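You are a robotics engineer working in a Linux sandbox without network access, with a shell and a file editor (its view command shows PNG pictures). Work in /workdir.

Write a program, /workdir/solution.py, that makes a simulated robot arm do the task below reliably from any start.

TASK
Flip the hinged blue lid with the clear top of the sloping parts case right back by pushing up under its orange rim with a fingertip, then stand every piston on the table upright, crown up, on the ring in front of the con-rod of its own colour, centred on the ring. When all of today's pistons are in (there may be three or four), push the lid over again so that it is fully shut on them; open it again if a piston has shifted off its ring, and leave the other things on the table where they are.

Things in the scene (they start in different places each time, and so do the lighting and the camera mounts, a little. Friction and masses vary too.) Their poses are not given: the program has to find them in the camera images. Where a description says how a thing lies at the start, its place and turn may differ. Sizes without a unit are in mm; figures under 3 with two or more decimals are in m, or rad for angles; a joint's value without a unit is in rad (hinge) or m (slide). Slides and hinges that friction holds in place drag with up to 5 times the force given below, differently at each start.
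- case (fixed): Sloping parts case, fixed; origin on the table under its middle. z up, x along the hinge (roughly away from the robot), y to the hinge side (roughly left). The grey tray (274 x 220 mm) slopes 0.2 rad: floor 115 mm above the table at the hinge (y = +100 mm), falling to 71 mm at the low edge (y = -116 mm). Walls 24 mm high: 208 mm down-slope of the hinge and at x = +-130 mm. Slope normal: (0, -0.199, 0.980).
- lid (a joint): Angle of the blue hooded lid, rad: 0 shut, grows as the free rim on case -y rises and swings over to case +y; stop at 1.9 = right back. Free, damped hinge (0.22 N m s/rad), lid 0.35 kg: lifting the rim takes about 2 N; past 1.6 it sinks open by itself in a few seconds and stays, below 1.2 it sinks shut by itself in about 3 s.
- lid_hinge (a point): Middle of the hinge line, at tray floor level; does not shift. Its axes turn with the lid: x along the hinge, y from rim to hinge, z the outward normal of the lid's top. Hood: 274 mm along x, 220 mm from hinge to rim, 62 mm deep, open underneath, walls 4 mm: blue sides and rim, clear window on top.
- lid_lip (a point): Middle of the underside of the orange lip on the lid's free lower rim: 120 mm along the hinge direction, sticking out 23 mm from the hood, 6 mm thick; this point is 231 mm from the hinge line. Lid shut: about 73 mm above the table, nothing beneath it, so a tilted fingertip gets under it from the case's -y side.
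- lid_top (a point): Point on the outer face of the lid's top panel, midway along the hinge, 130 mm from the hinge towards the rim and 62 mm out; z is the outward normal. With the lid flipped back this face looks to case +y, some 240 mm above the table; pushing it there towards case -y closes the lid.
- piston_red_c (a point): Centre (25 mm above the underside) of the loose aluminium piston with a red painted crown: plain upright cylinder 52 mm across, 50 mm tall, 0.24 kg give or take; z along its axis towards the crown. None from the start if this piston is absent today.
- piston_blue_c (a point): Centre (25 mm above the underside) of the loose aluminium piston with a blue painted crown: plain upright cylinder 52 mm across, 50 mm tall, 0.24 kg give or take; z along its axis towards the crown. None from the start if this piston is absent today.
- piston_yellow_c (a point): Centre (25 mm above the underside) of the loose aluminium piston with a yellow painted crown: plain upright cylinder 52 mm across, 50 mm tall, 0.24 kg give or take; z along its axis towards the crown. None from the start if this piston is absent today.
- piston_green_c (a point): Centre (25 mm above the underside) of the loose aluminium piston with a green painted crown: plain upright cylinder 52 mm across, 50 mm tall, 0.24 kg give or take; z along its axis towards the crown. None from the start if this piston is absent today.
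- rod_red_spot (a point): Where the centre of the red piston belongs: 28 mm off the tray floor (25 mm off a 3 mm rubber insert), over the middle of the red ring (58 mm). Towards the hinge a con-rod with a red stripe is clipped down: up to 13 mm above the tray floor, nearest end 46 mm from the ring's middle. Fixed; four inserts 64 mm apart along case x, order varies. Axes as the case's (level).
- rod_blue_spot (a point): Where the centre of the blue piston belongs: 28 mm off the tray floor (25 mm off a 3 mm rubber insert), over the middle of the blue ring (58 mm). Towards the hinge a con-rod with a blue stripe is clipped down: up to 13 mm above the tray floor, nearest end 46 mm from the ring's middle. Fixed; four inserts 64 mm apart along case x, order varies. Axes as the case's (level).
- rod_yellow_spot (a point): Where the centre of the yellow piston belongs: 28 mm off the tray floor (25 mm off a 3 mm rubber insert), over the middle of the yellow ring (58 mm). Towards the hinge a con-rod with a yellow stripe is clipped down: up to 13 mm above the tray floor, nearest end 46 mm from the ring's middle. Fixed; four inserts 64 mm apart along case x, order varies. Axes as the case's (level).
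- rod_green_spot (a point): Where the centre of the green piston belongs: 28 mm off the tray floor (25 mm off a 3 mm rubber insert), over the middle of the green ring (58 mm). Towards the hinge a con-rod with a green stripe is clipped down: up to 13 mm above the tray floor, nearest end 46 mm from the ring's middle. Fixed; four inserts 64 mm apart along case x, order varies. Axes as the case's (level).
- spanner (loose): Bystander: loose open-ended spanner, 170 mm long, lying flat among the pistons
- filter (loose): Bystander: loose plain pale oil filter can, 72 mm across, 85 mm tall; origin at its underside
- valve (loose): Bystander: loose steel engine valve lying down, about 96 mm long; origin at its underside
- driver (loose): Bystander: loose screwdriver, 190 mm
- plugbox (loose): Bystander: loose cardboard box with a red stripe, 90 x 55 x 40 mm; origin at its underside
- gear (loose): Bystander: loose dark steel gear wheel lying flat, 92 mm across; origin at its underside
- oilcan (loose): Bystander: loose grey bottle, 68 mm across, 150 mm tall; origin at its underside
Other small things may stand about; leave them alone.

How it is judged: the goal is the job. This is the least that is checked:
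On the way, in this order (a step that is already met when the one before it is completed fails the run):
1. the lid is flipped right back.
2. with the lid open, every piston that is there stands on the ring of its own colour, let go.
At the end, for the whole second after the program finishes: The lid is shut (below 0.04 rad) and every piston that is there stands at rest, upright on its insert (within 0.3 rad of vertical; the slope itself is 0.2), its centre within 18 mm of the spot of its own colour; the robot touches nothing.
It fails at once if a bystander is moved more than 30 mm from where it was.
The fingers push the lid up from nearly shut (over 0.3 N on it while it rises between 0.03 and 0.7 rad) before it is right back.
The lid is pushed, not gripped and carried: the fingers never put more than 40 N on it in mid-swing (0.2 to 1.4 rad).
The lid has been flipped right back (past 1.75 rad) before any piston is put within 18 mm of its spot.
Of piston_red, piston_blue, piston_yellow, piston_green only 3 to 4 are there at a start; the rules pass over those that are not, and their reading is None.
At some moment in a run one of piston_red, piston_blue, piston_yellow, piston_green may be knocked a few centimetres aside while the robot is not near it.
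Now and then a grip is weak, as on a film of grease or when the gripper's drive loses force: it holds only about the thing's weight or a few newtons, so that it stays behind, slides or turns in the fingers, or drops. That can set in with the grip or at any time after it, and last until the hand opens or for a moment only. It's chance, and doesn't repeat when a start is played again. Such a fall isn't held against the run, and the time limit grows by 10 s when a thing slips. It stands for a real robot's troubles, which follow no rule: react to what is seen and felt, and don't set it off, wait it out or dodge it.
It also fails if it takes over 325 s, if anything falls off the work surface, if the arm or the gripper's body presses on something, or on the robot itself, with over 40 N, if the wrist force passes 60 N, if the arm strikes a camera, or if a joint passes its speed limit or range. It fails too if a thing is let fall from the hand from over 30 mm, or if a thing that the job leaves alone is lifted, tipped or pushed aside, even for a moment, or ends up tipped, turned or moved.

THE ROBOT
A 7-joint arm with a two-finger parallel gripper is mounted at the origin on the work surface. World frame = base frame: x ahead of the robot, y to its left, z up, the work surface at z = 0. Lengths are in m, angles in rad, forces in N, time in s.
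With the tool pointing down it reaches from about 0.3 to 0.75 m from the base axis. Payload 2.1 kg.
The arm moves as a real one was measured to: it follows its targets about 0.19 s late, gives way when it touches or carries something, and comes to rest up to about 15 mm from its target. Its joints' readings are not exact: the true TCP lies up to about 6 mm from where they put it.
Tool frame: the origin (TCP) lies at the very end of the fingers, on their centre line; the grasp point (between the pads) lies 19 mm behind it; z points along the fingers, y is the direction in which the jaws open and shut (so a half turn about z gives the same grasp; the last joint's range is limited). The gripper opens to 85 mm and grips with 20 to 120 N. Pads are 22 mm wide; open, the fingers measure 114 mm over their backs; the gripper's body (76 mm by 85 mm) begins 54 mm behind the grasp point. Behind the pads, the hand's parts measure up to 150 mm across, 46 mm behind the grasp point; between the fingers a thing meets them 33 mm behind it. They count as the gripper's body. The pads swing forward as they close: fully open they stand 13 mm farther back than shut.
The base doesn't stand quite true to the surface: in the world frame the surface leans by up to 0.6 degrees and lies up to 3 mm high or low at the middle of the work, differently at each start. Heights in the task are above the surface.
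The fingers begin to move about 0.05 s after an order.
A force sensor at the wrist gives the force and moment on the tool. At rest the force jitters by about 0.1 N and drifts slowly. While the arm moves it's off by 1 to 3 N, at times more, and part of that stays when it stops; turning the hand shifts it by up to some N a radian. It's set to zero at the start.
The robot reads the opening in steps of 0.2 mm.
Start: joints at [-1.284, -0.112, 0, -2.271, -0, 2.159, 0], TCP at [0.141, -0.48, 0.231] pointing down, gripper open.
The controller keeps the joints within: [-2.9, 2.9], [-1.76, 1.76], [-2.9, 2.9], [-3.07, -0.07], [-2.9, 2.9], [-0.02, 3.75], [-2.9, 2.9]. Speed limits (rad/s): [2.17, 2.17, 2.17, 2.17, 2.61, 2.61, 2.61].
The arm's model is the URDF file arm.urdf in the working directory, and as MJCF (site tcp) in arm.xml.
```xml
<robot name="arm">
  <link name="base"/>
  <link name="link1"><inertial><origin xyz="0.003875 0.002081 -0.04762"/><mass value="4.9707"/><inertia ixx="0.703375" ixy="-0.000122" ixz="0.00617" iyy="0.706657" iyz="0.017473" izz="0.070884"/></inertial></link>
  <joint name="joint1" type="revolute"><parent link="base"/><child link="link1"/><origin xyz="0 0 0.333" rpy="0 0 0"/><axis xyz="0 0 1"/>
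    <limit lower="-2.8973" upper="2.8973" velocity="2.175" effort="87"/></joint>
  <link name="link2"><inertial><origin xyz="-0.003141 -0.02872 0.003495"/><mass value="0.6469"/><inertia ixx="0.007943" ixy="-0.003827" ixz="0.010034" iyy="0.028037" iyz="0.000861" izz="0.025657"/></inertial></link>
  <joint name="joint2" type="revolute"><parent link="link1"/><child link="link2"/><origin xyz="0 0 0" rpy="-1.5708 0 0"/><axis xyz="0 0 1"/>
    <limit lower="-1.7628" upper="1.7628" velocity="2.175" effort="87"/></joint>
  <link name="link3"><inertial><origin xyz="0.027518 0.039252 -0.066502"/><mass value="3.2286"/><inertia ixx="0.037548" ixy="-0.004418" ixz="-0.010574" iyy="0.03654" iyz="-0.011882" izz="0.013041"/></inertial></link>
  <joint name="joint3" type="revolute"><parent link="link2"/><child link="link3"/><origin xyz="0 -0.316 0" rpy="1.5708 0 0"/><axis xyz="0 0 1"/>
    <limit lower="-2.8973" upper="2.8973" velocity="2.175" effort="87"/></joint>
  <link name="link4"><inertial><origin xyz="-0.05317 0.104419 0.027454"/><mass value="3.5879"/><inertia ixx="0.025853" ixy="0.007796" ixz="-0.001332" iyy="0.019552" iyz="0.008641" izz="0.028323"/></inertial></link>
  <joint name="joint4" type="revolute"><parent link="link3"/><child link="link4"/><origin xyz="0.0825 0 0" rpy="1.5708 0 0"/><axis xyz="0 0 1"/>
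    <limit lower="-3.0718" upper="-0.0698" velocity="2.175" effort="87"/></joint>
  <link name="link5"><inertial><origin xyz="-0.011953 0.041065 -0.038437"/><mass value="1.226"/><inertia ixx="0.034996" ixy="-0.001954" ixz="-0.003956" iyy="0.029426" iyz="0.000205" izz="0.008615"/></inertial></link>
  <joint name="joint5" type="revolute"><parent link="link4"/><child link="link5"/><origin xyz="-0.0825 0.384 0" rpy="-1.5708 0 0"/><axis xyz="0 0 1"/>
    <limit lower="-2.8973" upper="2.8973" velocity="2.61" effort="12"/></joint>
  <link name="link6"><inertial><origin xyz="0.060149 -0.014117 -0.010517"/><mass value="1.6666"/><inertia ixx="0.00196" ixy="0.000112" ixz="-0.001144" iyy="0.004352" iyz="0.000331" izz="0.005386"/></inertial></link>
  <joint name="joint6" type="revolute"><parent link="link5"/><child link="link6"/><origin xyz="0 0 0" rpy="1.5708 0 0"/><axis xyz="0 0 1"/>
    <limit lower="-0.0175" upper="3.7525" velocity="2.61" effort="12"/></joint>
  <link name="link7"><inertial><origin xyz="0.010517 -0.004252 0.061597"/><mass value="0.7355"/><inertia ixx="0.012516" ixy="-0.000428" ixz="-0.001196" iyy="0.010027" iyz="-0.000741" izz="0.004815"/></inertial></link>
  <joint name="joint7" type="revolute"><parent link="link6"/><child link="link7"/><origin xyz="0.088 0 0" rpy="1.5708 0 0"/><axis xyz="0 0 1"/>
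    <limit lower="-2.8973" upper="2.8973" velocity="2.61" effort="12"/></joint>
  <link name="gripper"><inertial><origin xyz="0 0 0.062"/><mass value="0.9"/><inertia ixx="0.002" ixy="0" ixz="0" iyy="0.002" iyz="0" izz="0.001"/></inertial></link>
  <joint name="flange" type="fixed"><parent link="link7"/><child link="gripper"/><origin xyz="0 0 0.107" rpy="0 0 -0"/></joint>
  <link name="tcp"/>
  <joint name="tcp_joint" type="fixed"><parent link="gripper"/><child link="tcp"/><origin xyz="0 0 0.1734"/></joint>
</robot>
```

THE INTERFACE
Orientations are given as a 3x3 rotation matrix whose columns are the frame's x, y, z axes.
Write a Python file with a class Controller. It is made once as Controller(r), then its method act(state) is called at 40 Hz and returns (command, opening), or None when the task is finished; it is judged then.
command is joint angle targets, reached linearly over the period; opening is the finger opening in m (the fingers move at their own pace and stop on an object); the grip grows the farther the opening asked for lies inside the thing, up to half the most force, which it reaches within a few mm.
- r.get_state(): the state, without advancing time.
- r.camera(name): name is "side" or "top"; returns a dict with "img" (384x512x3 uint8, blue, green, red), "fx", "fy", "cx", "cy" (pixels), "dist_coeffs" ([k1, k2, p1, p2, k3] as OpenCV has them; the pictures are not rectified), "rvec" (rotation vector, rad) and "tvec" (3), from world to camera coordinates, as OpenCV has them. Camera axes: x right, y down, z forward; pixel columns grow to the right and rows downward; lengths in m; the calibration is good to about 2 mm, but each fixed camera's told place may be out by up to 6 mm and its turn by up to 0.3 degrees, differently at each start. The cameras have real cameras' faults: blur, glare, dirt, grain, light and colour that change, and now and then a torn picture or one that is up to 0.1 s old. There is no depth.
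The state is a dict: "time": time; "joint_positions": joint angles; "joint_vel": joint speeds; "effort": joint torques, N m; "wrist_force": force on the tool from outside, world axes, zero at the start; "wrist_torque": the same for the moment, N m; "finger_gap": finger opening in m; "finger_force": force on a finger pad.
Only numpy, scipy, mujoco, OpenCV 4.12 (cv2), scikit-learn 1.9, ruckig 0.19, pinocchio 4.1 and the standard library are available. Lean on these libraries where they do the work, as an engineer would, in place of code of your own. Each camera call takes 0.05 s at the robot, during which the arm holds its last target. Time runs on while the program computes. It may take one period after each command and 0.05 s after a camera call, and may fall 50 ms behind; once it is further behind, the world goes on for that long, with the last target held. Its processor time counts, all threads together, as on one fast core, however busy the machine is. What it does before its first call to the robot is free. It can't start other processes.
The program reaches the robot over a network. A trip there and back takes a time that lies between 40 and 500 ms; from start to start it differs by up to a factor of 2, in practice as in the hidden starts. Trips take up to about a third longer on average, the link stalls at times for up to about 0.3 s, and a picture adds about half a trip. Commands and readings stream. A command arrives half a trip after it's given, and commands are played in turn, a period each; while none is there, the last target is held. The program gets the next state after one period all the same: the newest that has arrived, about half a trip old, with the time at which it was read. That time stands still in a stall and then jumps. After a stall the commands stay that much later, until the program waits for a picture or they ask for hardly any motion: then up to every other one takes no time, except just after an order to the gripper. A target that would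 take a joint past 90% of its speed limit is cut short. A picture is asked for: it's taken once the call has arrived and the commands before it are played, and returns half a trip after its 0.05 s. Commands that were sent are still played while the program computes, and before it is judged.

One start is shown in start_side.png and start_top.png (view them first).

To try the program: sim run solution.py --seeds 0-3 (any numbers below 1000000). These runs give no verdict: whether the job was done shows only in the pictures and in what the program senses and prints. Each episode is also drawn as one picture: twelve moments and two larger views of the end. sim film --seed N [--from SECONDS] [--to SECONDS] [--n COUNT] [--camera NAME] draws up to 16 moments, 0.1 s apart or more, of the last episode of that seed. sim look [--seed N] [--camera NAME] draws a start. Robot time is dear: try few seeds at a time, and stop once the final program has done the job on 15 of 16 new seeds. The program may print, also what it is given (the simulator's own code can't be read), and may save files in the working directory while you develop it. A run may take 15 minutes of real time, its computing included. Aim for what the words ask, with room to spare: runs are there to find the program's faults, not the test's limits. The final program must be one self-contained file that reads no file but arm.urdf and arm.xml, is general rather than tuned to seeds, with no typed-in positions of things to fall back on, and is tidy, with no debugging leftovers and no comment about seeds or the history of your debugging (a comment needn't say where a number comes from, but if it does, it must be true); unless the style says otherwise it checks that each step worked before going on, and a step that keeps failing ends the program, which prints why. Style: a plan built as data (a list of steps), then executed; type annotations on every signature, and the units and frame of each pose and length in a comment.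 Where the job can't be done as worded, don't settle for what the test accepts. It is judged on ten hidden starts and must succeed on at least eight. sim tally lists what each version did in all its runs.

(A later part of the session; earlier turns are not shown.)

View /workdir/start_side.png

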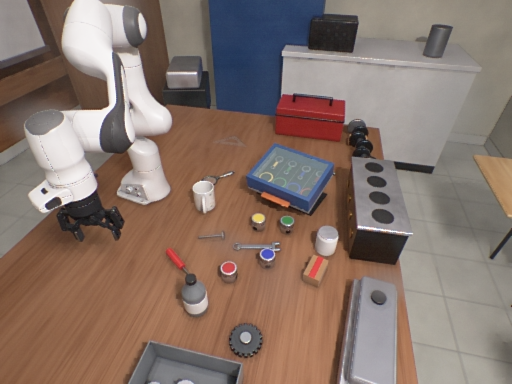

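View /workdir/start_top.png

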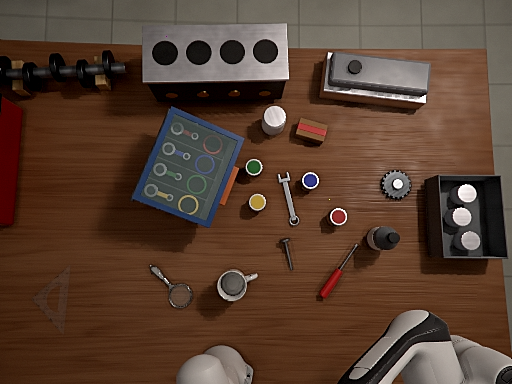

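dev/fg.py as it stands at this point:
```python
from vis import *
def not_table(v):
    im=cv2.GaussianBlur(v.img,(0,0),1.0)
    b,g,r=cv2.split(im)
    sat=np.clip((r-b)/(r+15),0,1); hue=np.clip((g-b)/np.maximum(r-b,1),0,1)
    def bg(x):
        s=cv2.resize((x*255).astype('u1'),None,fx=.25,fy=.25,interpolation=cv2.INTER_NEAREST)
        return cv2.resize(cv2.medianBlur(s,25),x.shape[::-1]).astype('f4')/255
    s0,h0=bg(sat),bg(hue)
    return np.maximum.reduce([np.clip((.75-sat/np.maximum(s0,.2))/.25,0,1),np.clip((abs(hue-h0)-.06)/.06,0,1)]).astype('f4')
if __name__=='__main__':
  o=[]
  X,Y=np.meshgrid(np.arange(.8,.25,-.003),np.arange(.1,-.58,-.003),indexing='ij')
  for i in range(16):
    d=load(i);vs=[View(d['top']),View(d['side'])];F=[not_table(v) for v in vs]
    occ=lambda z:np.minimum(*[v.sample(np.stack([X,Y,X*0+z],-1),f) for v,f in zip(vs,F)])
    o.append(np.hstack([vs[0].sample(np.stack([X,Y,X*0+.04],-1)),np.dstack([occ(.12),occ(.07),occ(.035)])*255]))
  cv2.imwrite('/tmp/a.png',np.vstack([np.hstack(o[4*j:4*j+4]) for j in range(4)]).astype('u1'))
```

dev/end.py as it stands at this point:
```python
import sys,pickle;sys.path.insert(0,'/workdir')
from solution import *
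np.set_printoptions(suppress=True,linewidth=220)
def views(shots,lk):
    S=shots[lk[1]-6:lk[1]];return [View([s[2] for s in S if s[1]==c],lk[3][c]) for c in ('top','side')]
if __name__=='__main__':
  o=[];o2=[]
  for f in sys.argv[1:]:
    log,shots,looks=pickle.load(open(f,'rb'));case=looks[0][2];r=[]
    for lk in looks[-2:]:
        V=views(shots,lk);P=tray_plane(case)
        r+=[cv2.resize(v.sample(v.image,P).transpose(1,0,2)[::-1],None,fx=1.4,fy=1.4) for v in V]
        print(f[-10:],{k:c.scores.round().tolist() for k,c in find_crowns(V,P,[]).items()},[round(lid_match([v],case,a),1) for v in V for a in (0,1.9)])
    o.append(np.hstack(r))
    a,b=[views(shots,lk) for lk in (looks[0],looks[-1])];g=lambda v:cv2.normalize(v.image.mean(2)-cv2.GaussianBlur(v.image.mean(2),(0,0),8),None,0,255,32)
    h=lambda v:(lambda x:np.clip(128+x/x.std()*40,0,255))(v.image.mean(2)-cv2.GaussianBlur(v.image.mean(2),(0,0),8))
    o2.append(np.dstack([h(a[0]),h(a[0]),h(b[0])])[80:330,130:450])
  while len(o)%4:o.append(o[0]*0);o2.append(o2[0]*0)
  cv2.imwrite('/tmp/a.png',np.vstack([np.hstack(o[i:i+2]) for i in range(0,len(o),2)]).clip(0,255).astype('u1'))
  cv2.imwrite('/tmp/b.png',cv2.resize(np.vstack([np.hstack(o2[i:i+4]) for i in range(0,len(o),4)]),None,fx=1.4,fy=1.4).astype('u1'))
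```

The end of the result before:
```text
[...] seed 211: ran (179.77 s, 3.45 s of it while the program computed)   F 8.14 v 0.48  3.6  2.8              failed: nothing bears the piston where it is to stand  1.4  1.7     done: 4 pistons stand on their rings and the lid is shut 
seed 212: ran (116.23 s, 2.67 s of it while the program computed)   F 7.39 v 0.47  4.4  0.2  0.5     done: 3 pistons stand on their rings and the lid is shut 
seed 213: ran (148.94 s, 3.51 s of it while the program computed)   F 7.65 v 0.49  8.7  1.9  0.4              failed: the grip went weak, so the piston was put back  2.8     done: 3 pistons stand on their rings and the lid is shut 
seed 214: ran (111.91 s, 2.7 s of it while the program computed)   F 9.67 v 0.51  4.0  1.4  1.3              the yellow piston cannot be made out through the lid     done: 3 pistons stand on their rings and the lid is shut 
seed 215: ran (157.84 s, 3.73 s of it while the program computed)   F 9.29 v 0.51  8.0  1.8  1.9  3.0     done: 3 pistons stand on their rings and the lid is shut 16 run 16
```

```bash
cd /workdir; python - <<'E'
import cv2,glob,numpy as np
I=[cv2.imread(glob.glob(f'pics/film_*_{s}.png')[-1]) for s in range(200,216)]
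T=[cv2.putText(i[675+70:675+400,70:560].copy(),str(200+k),(5,320),0,.7,(0,255,255),2) for k,i in enumerate(I)]
cv2.imwrite('/tmp/a.png',np.vstack([np.hstack(T[4*j:4*j+4]) for j in range(4)]))
h=lambda x:(lambda g:np.clip(128+(g-cv2.GaussianBlur(g,(0,0),5))*2,0,255).astype('u1'))(x.mean(2))
D=[]
for i in I:
    a,b=i[:225,:300],i[450:675,900:];D.append(cv2.resize(np.dstack([h(a),h(a),h(b)])[70:215,90:230],None,fx=2.8,fy=2.8,interpolation=cv2.INTER_CUBIC))
cv2.imwrite('/tmp/b.png',np.vstack([np.hstack(D[4*j:4*j+4]) for j in range(4)]))
E
for s in 211 200 202 215; do sed -n "/^seed $s: /,/done:/p" dev/final.txt | grep -v -e peaks -e printed; done
```

View /tmp/a.png

View /tmp/b.png

```text
seed 211: ran (179.77 s, 3.45 s of it while the program computed)
      0.0 s: find the case
      0.1 s: open the lid
     23.8 s: find the rings
     25.1 s: stand the red piston
             set 3.6 mm off the ring's middle
     47.6 s: stand the blue piston
             set 2.8 mm off the ring's middle
     72.9 s: stand the yellow piston
             failed: nothing bears the piston where it is to stand
    110.6 s: stand the yellow piston
             set 1.4 mm off the ring's middle
    136.7 s: stand the green piston
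             set 1.7 mm off the ring's middle
    161.0 s: shut the lid
    done: 4 pistons stand on their rings and the lid is shut
seed 200: ran (181.48 s, 4.42 s of it while the program computed)
      0.0 s: find the case
      0.1 s: open the lid
     24.2 s: find the rings
     25.9 s: stand the red piston
             set 6.2 mm off the ring's middle
     48.8 s: stand the red piston
             set 1.7 mm off the ring's middle
     69.0 s: stand the green piston
             set 0.4 mm off the ring's middle
     95.0 s: stand the blue piston
             failed: the grip went weak, so the piston was put back
    113.7 s: stand the blue piston
             set 1.5 mm off the ring's middle
    138.8 s: stand the yellow piston
             set 2.7 mm off the ring's middle
    162.1 s: shut the lid
    done: 4 pistons stand on their rings and the lid is shut
seed 202: ran (161.36 s, 3.84 s of it while the program computed)
      0.0 s: find the case
      0.1 s: open the lid
     22.8 s: find the rings
     24.4 s: stand the blue piston
     50.1 s: stand the blue piston
             set 5.1 mm off the ring's middle
     73.9 s: stand the blue piston
             set 0.5 mm off the ring's middle
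     92.4 s: stand the yellow piston
             set 1.6 mm off the ring's middle
    116.7 s: stand the green piston
             set 2.0 mm off the ring's middle
    142.1 s: shut the lid
    done: 3 pistons stand on their rings and the lid is shut
seed 215: ran (157.84 s, 3.73 s of it while the program computed)
      0.0 s: find the case
      0.1 s: open the lid
     23.6 s: find the rings
     25.1 s: stand the blue piston
             set 8.0 mm off the ring's middle
     47.5 s: stand the blue piston
     65.8 s: stand the blue piston
             set 1.8 mm off the ring's middle
     87.8 s: stand the yellow piston
             set 1.9 mm off the ring's middle
    114.0 s: stand the green piston
             set 3.0 mm off the ring's middle
    139.3 s: shut the lid
    done: 3 pistons stand on their rings and the lid is shut
```

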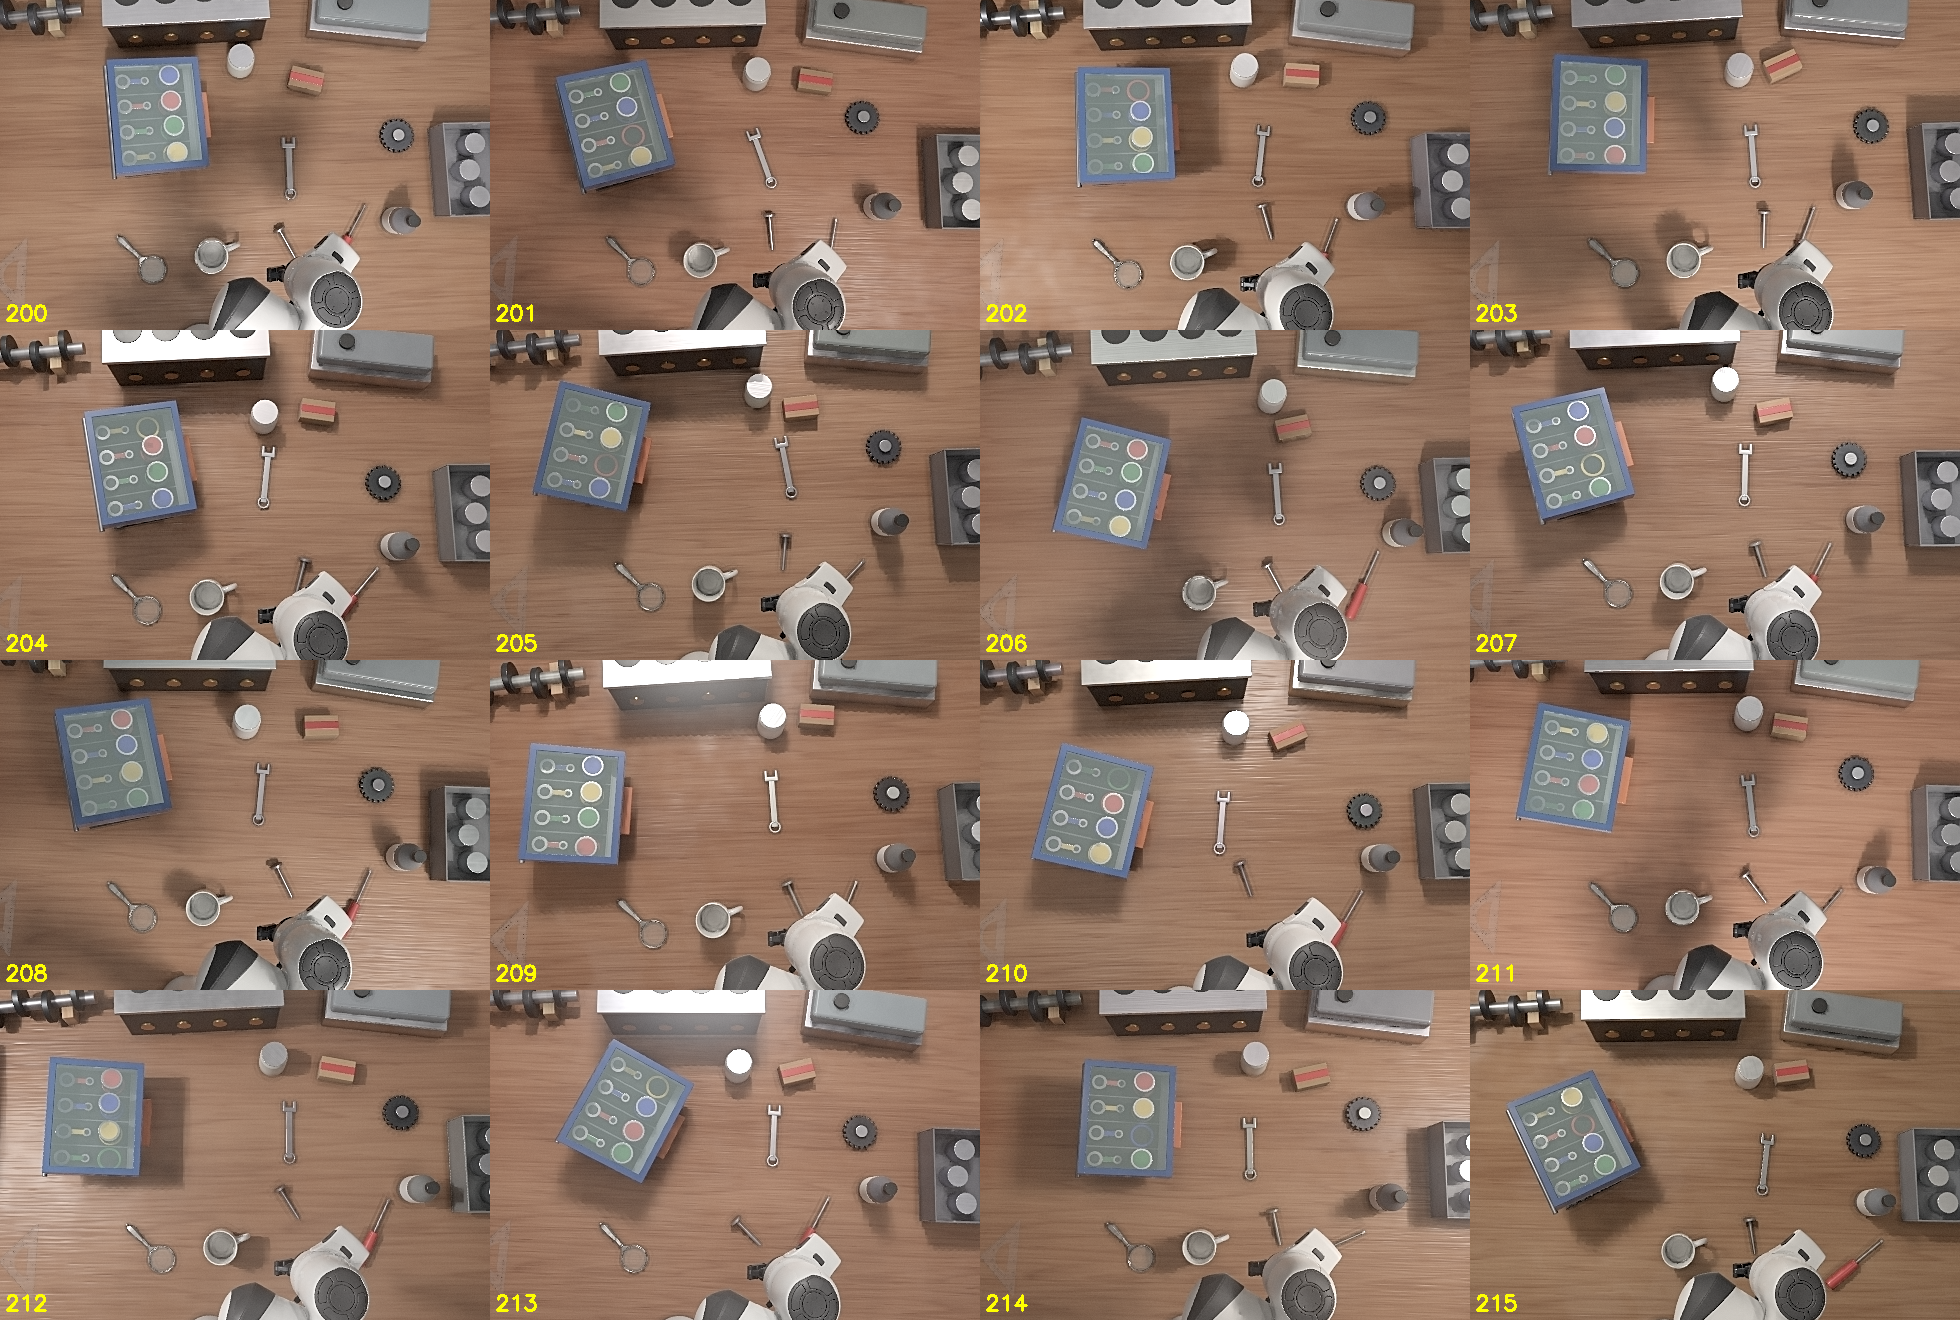

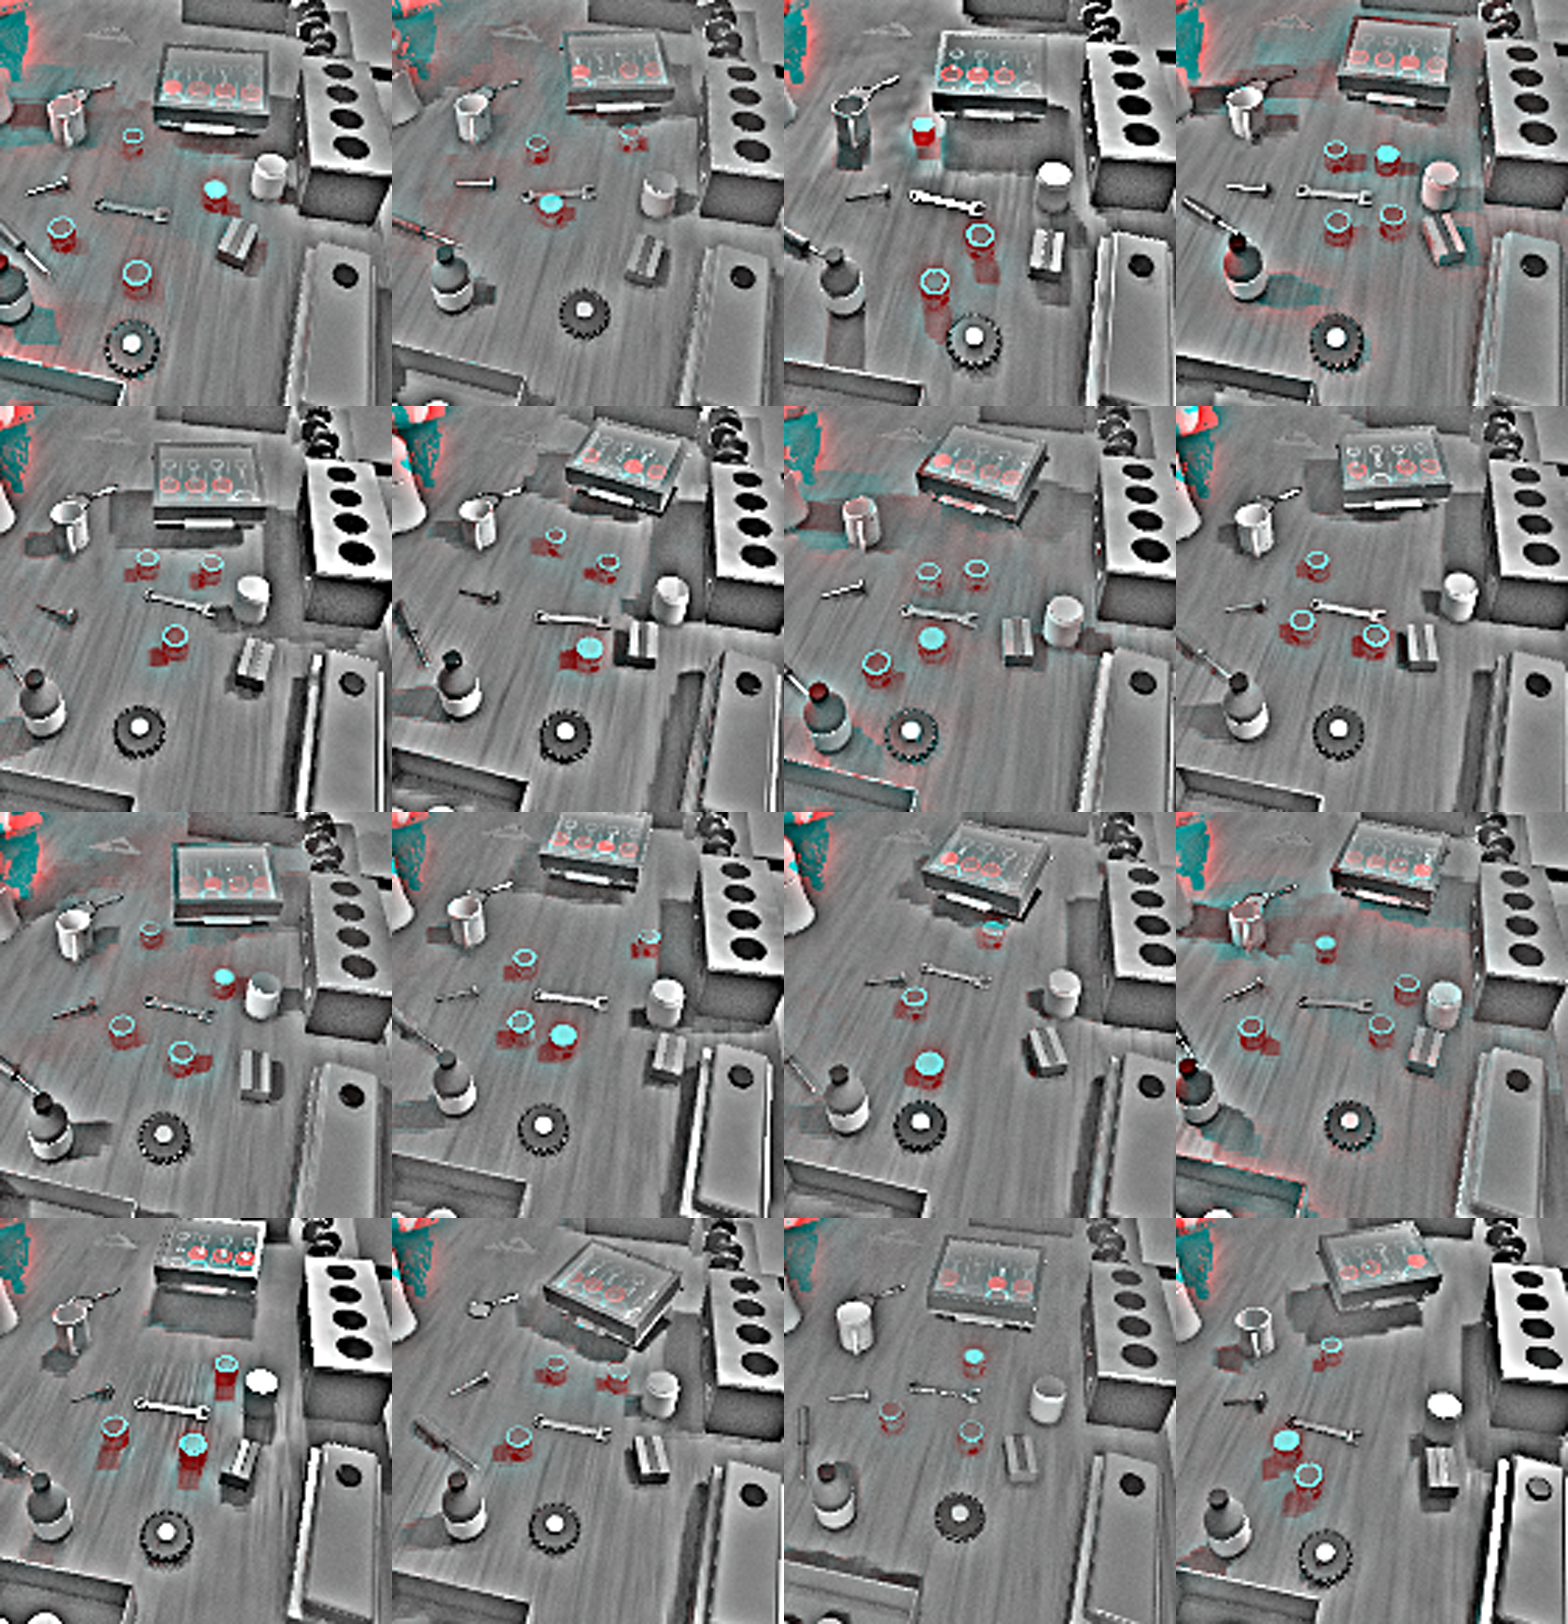

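```bash
cd /workdir; a=$(sim film --seed 211 --from 84 --to 104 --n 9 --camera side | awk '{print $2}'); b=$(sim film --seed 201 --from 0 --to 132 --n 12 --camera top | awk '{print $2}'); cp $a /tmp/a.png; python - <<E
import cv2,numpy as np
i=cv2.imread('$b');print(i.shape);h,w=i.shape[0]//3,i.shape[1]//4
T=[cv2.resize(i[y*h+55:y*h+155,x*w+110:x*w+220],None,fx=3.5,fy=3.5,interpolation=cv2.INTER_CUBIC) for y in range(3) for x in range(4)]
cv2.imwrite('/tmp/b.png',np.vstack([np.hstack(T[4*j:4*j+4]) for j in range(3)]))
E
sed -n "/^seed 201: /,/done:/p" dev/final.txt; sim tally | tail -15
```

View /tmp/a.png

View /tmp/b.png

```text
(675, 1200, 3)
seed 201: ran (134.38 s, 3.38 s of it while the program computed)
  peaks (forces smoothed over 0.04 s; joint_speed as a share of its limit): {'wrist_N': 9.91, 'joint_speed': 0.5}
  printed:
      0.0 s: find the case
      0.1 s: open the lid
     23.6 s: find the rings
     25.0 s: stand the blue piston
             set 5.2 mm off the ring's middle
     47.7 s: stand the blue piston
             set 1.0 mm off the ring's middle
     65.4 s: stand the yellow piston
             set 2.3 mm off the ring's middle
     90.3 s: stand the green piston
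             set 1.7 mm off the ring's middle
    115.5 s: shut the lid
    done: 3 pistons stand on their rings and the lid is shut
version 1, dev/cap.py: 2 runs, on seeds 0-1; peak wrist force 0 N, highest fall 0 mm, largest shift of a thing to be left alone 0 mm
version 2, dev/cap.py: 15 runs, on seeds 2-15,101; peak wrist force 0 N, highest fall 0 mm, largest shift of a thing to be left alone 0 mm
version 3, dev/exp1.py: 1 runs, on seeds 3; peak wrist force 13 N, highest fall 0 mm, largest shift of a thing to be left alone 53 mm
version 4, dev/logged.py: 2 runs, on seeds 0-1; peak wrist force 16 N, highest fall 0 mm, largest shift of a thing to be left alone 0 mm
version 5, dev/logged.py: 2 runs, on seeds 0-1; peak wrist force 12 N, highest fall 0 mm, largest shift of a thing to be left alone 0 mm
version 6, dev/logged.py: 2 runs, on seeds 0-1; peak wrist force 10 N, highest fall 6 mm, largest shift of a thing to be left alone 0 mm
version 7, dev/logged.py: 8 runs, on seeds 2-9; peak wrist force 10 N, highest fall 1 mm, largest shift of a thing to be left alone 53 mm
version 8, dev/t1.py: 1 runs, on seeds 2; peak wrist force 9 N, highest fall 0 mm, largest shift of a thing to be left alone 0 mm
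version 9, dev/t2.py: 1 runs, on seeds 5; peak wrist force 12 N, highest fall 0 mm, largest shift of a thing to be left alone 0 mm
version 10, solution.py: 8 runs, on seeds 100-107; peak wrist force 11 N, highest fall 0 mm, largest shift of a thing to be left alone 0 mm
version 11, dev/logged.py: 1 runs, on seeds 101; peak wrist force 10 N, highest fall 0 mm, largest shift of a thing to be left alone 0 mm
version 12, solution.py as it stands: 16 runs, on seeds 200-215; peak wrist force 17 N, highest fall 8 mm, largest shift of a thing to be left alone 0 mm
```

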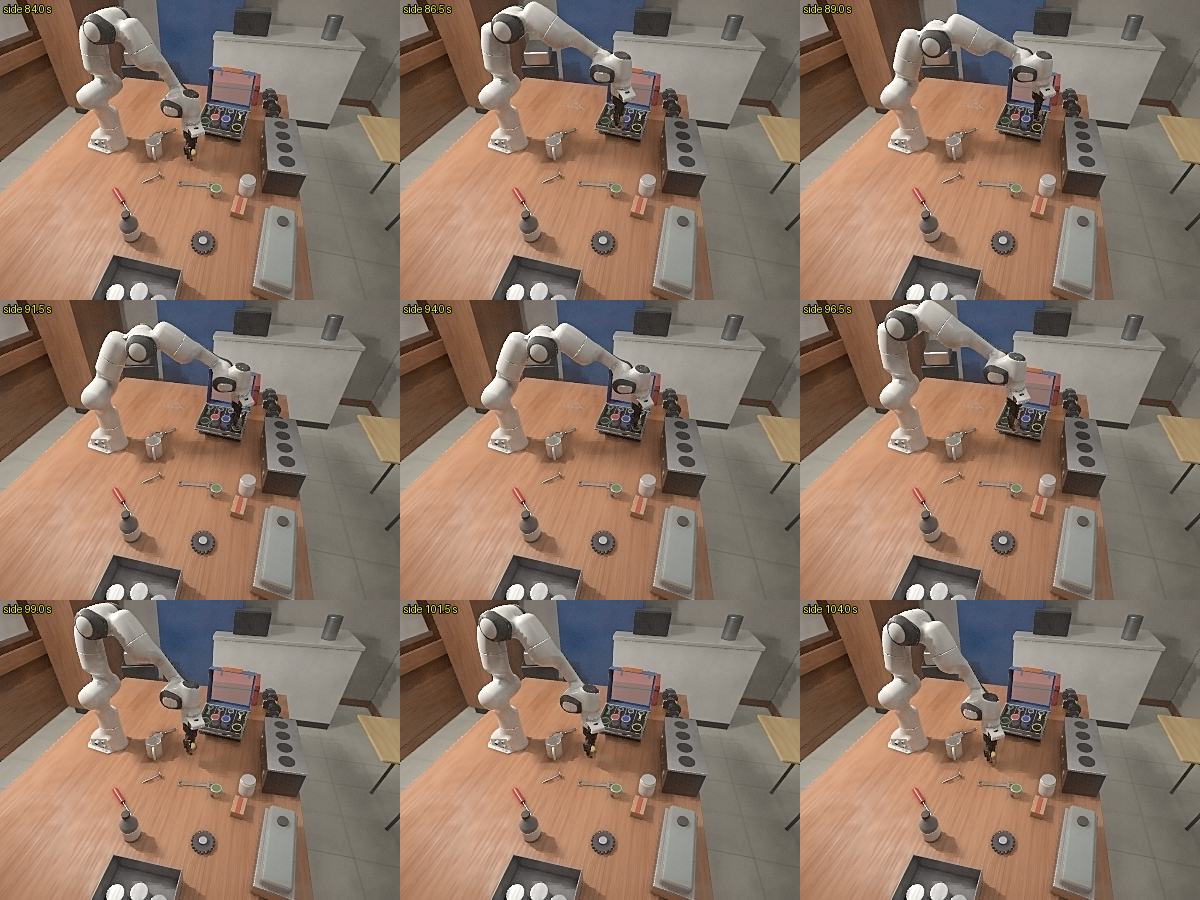

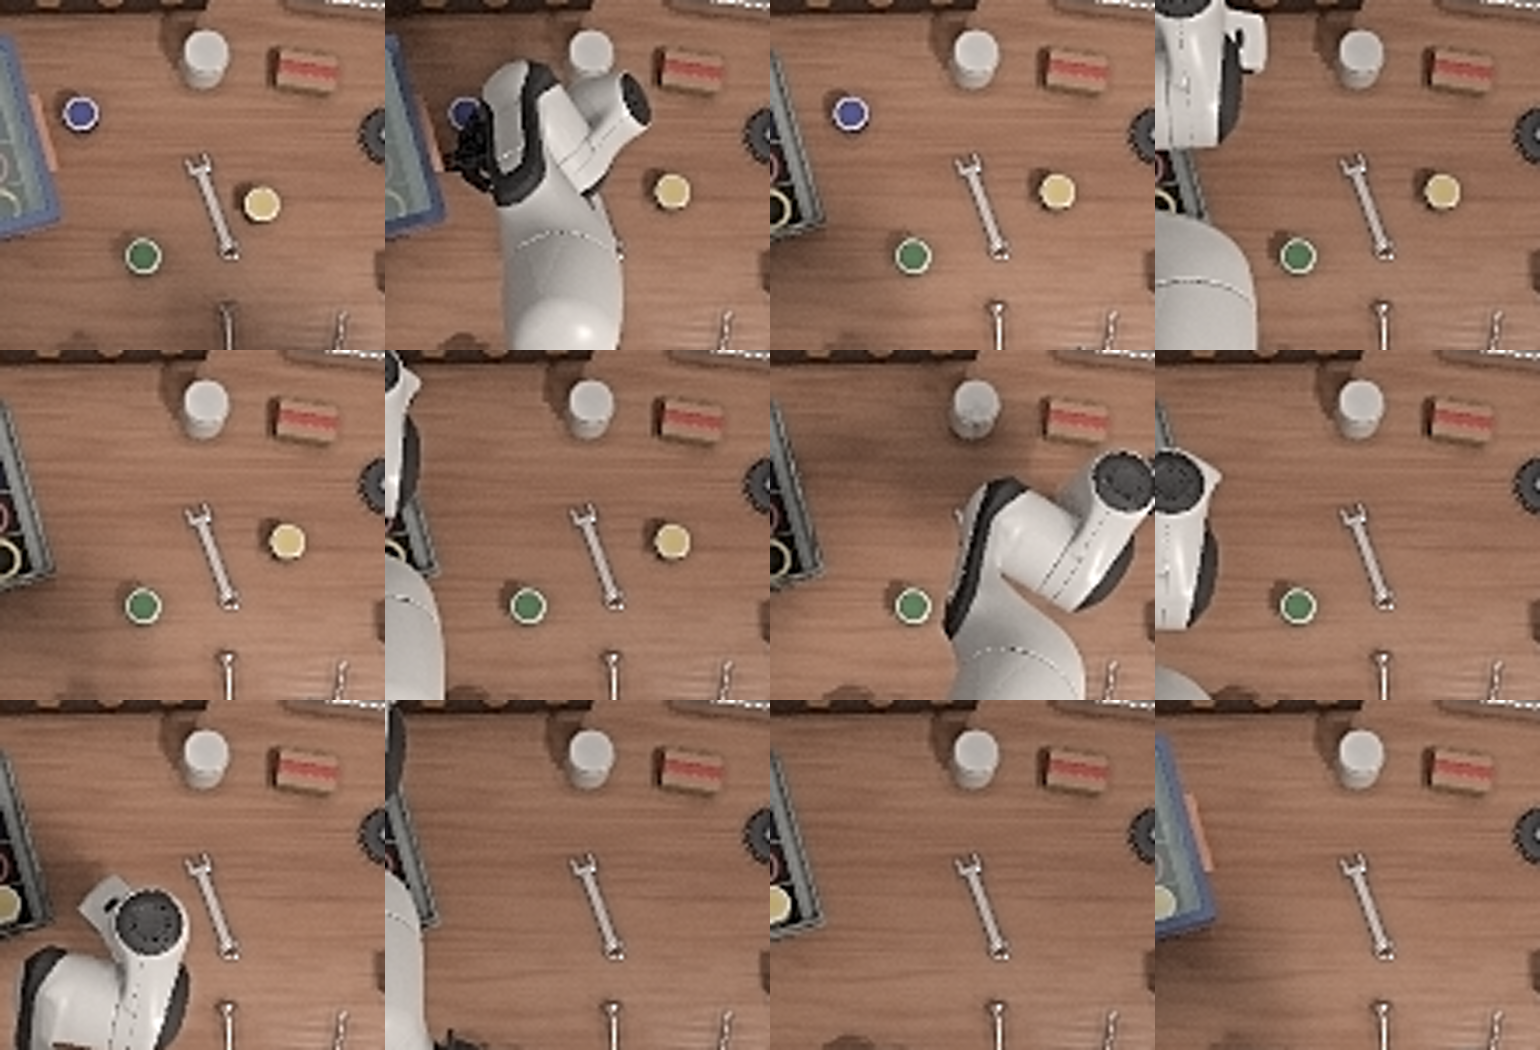

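```bash
cd /workdir; rm -rf dev/old dev/runs dev/tmp __pycache__ dev/__pycache__; sim tally | tail -1; ls
```

```text
version 12, solution.py as it stands: 16 runs, on seeds 200-215; peak wrist force 17 N, highest fall 8 mm, largest shift of a thing to be left alone 0 mm
arm.urdf
arm.xml
dev
pics
solution.py
start_side.png
start_top.png
```

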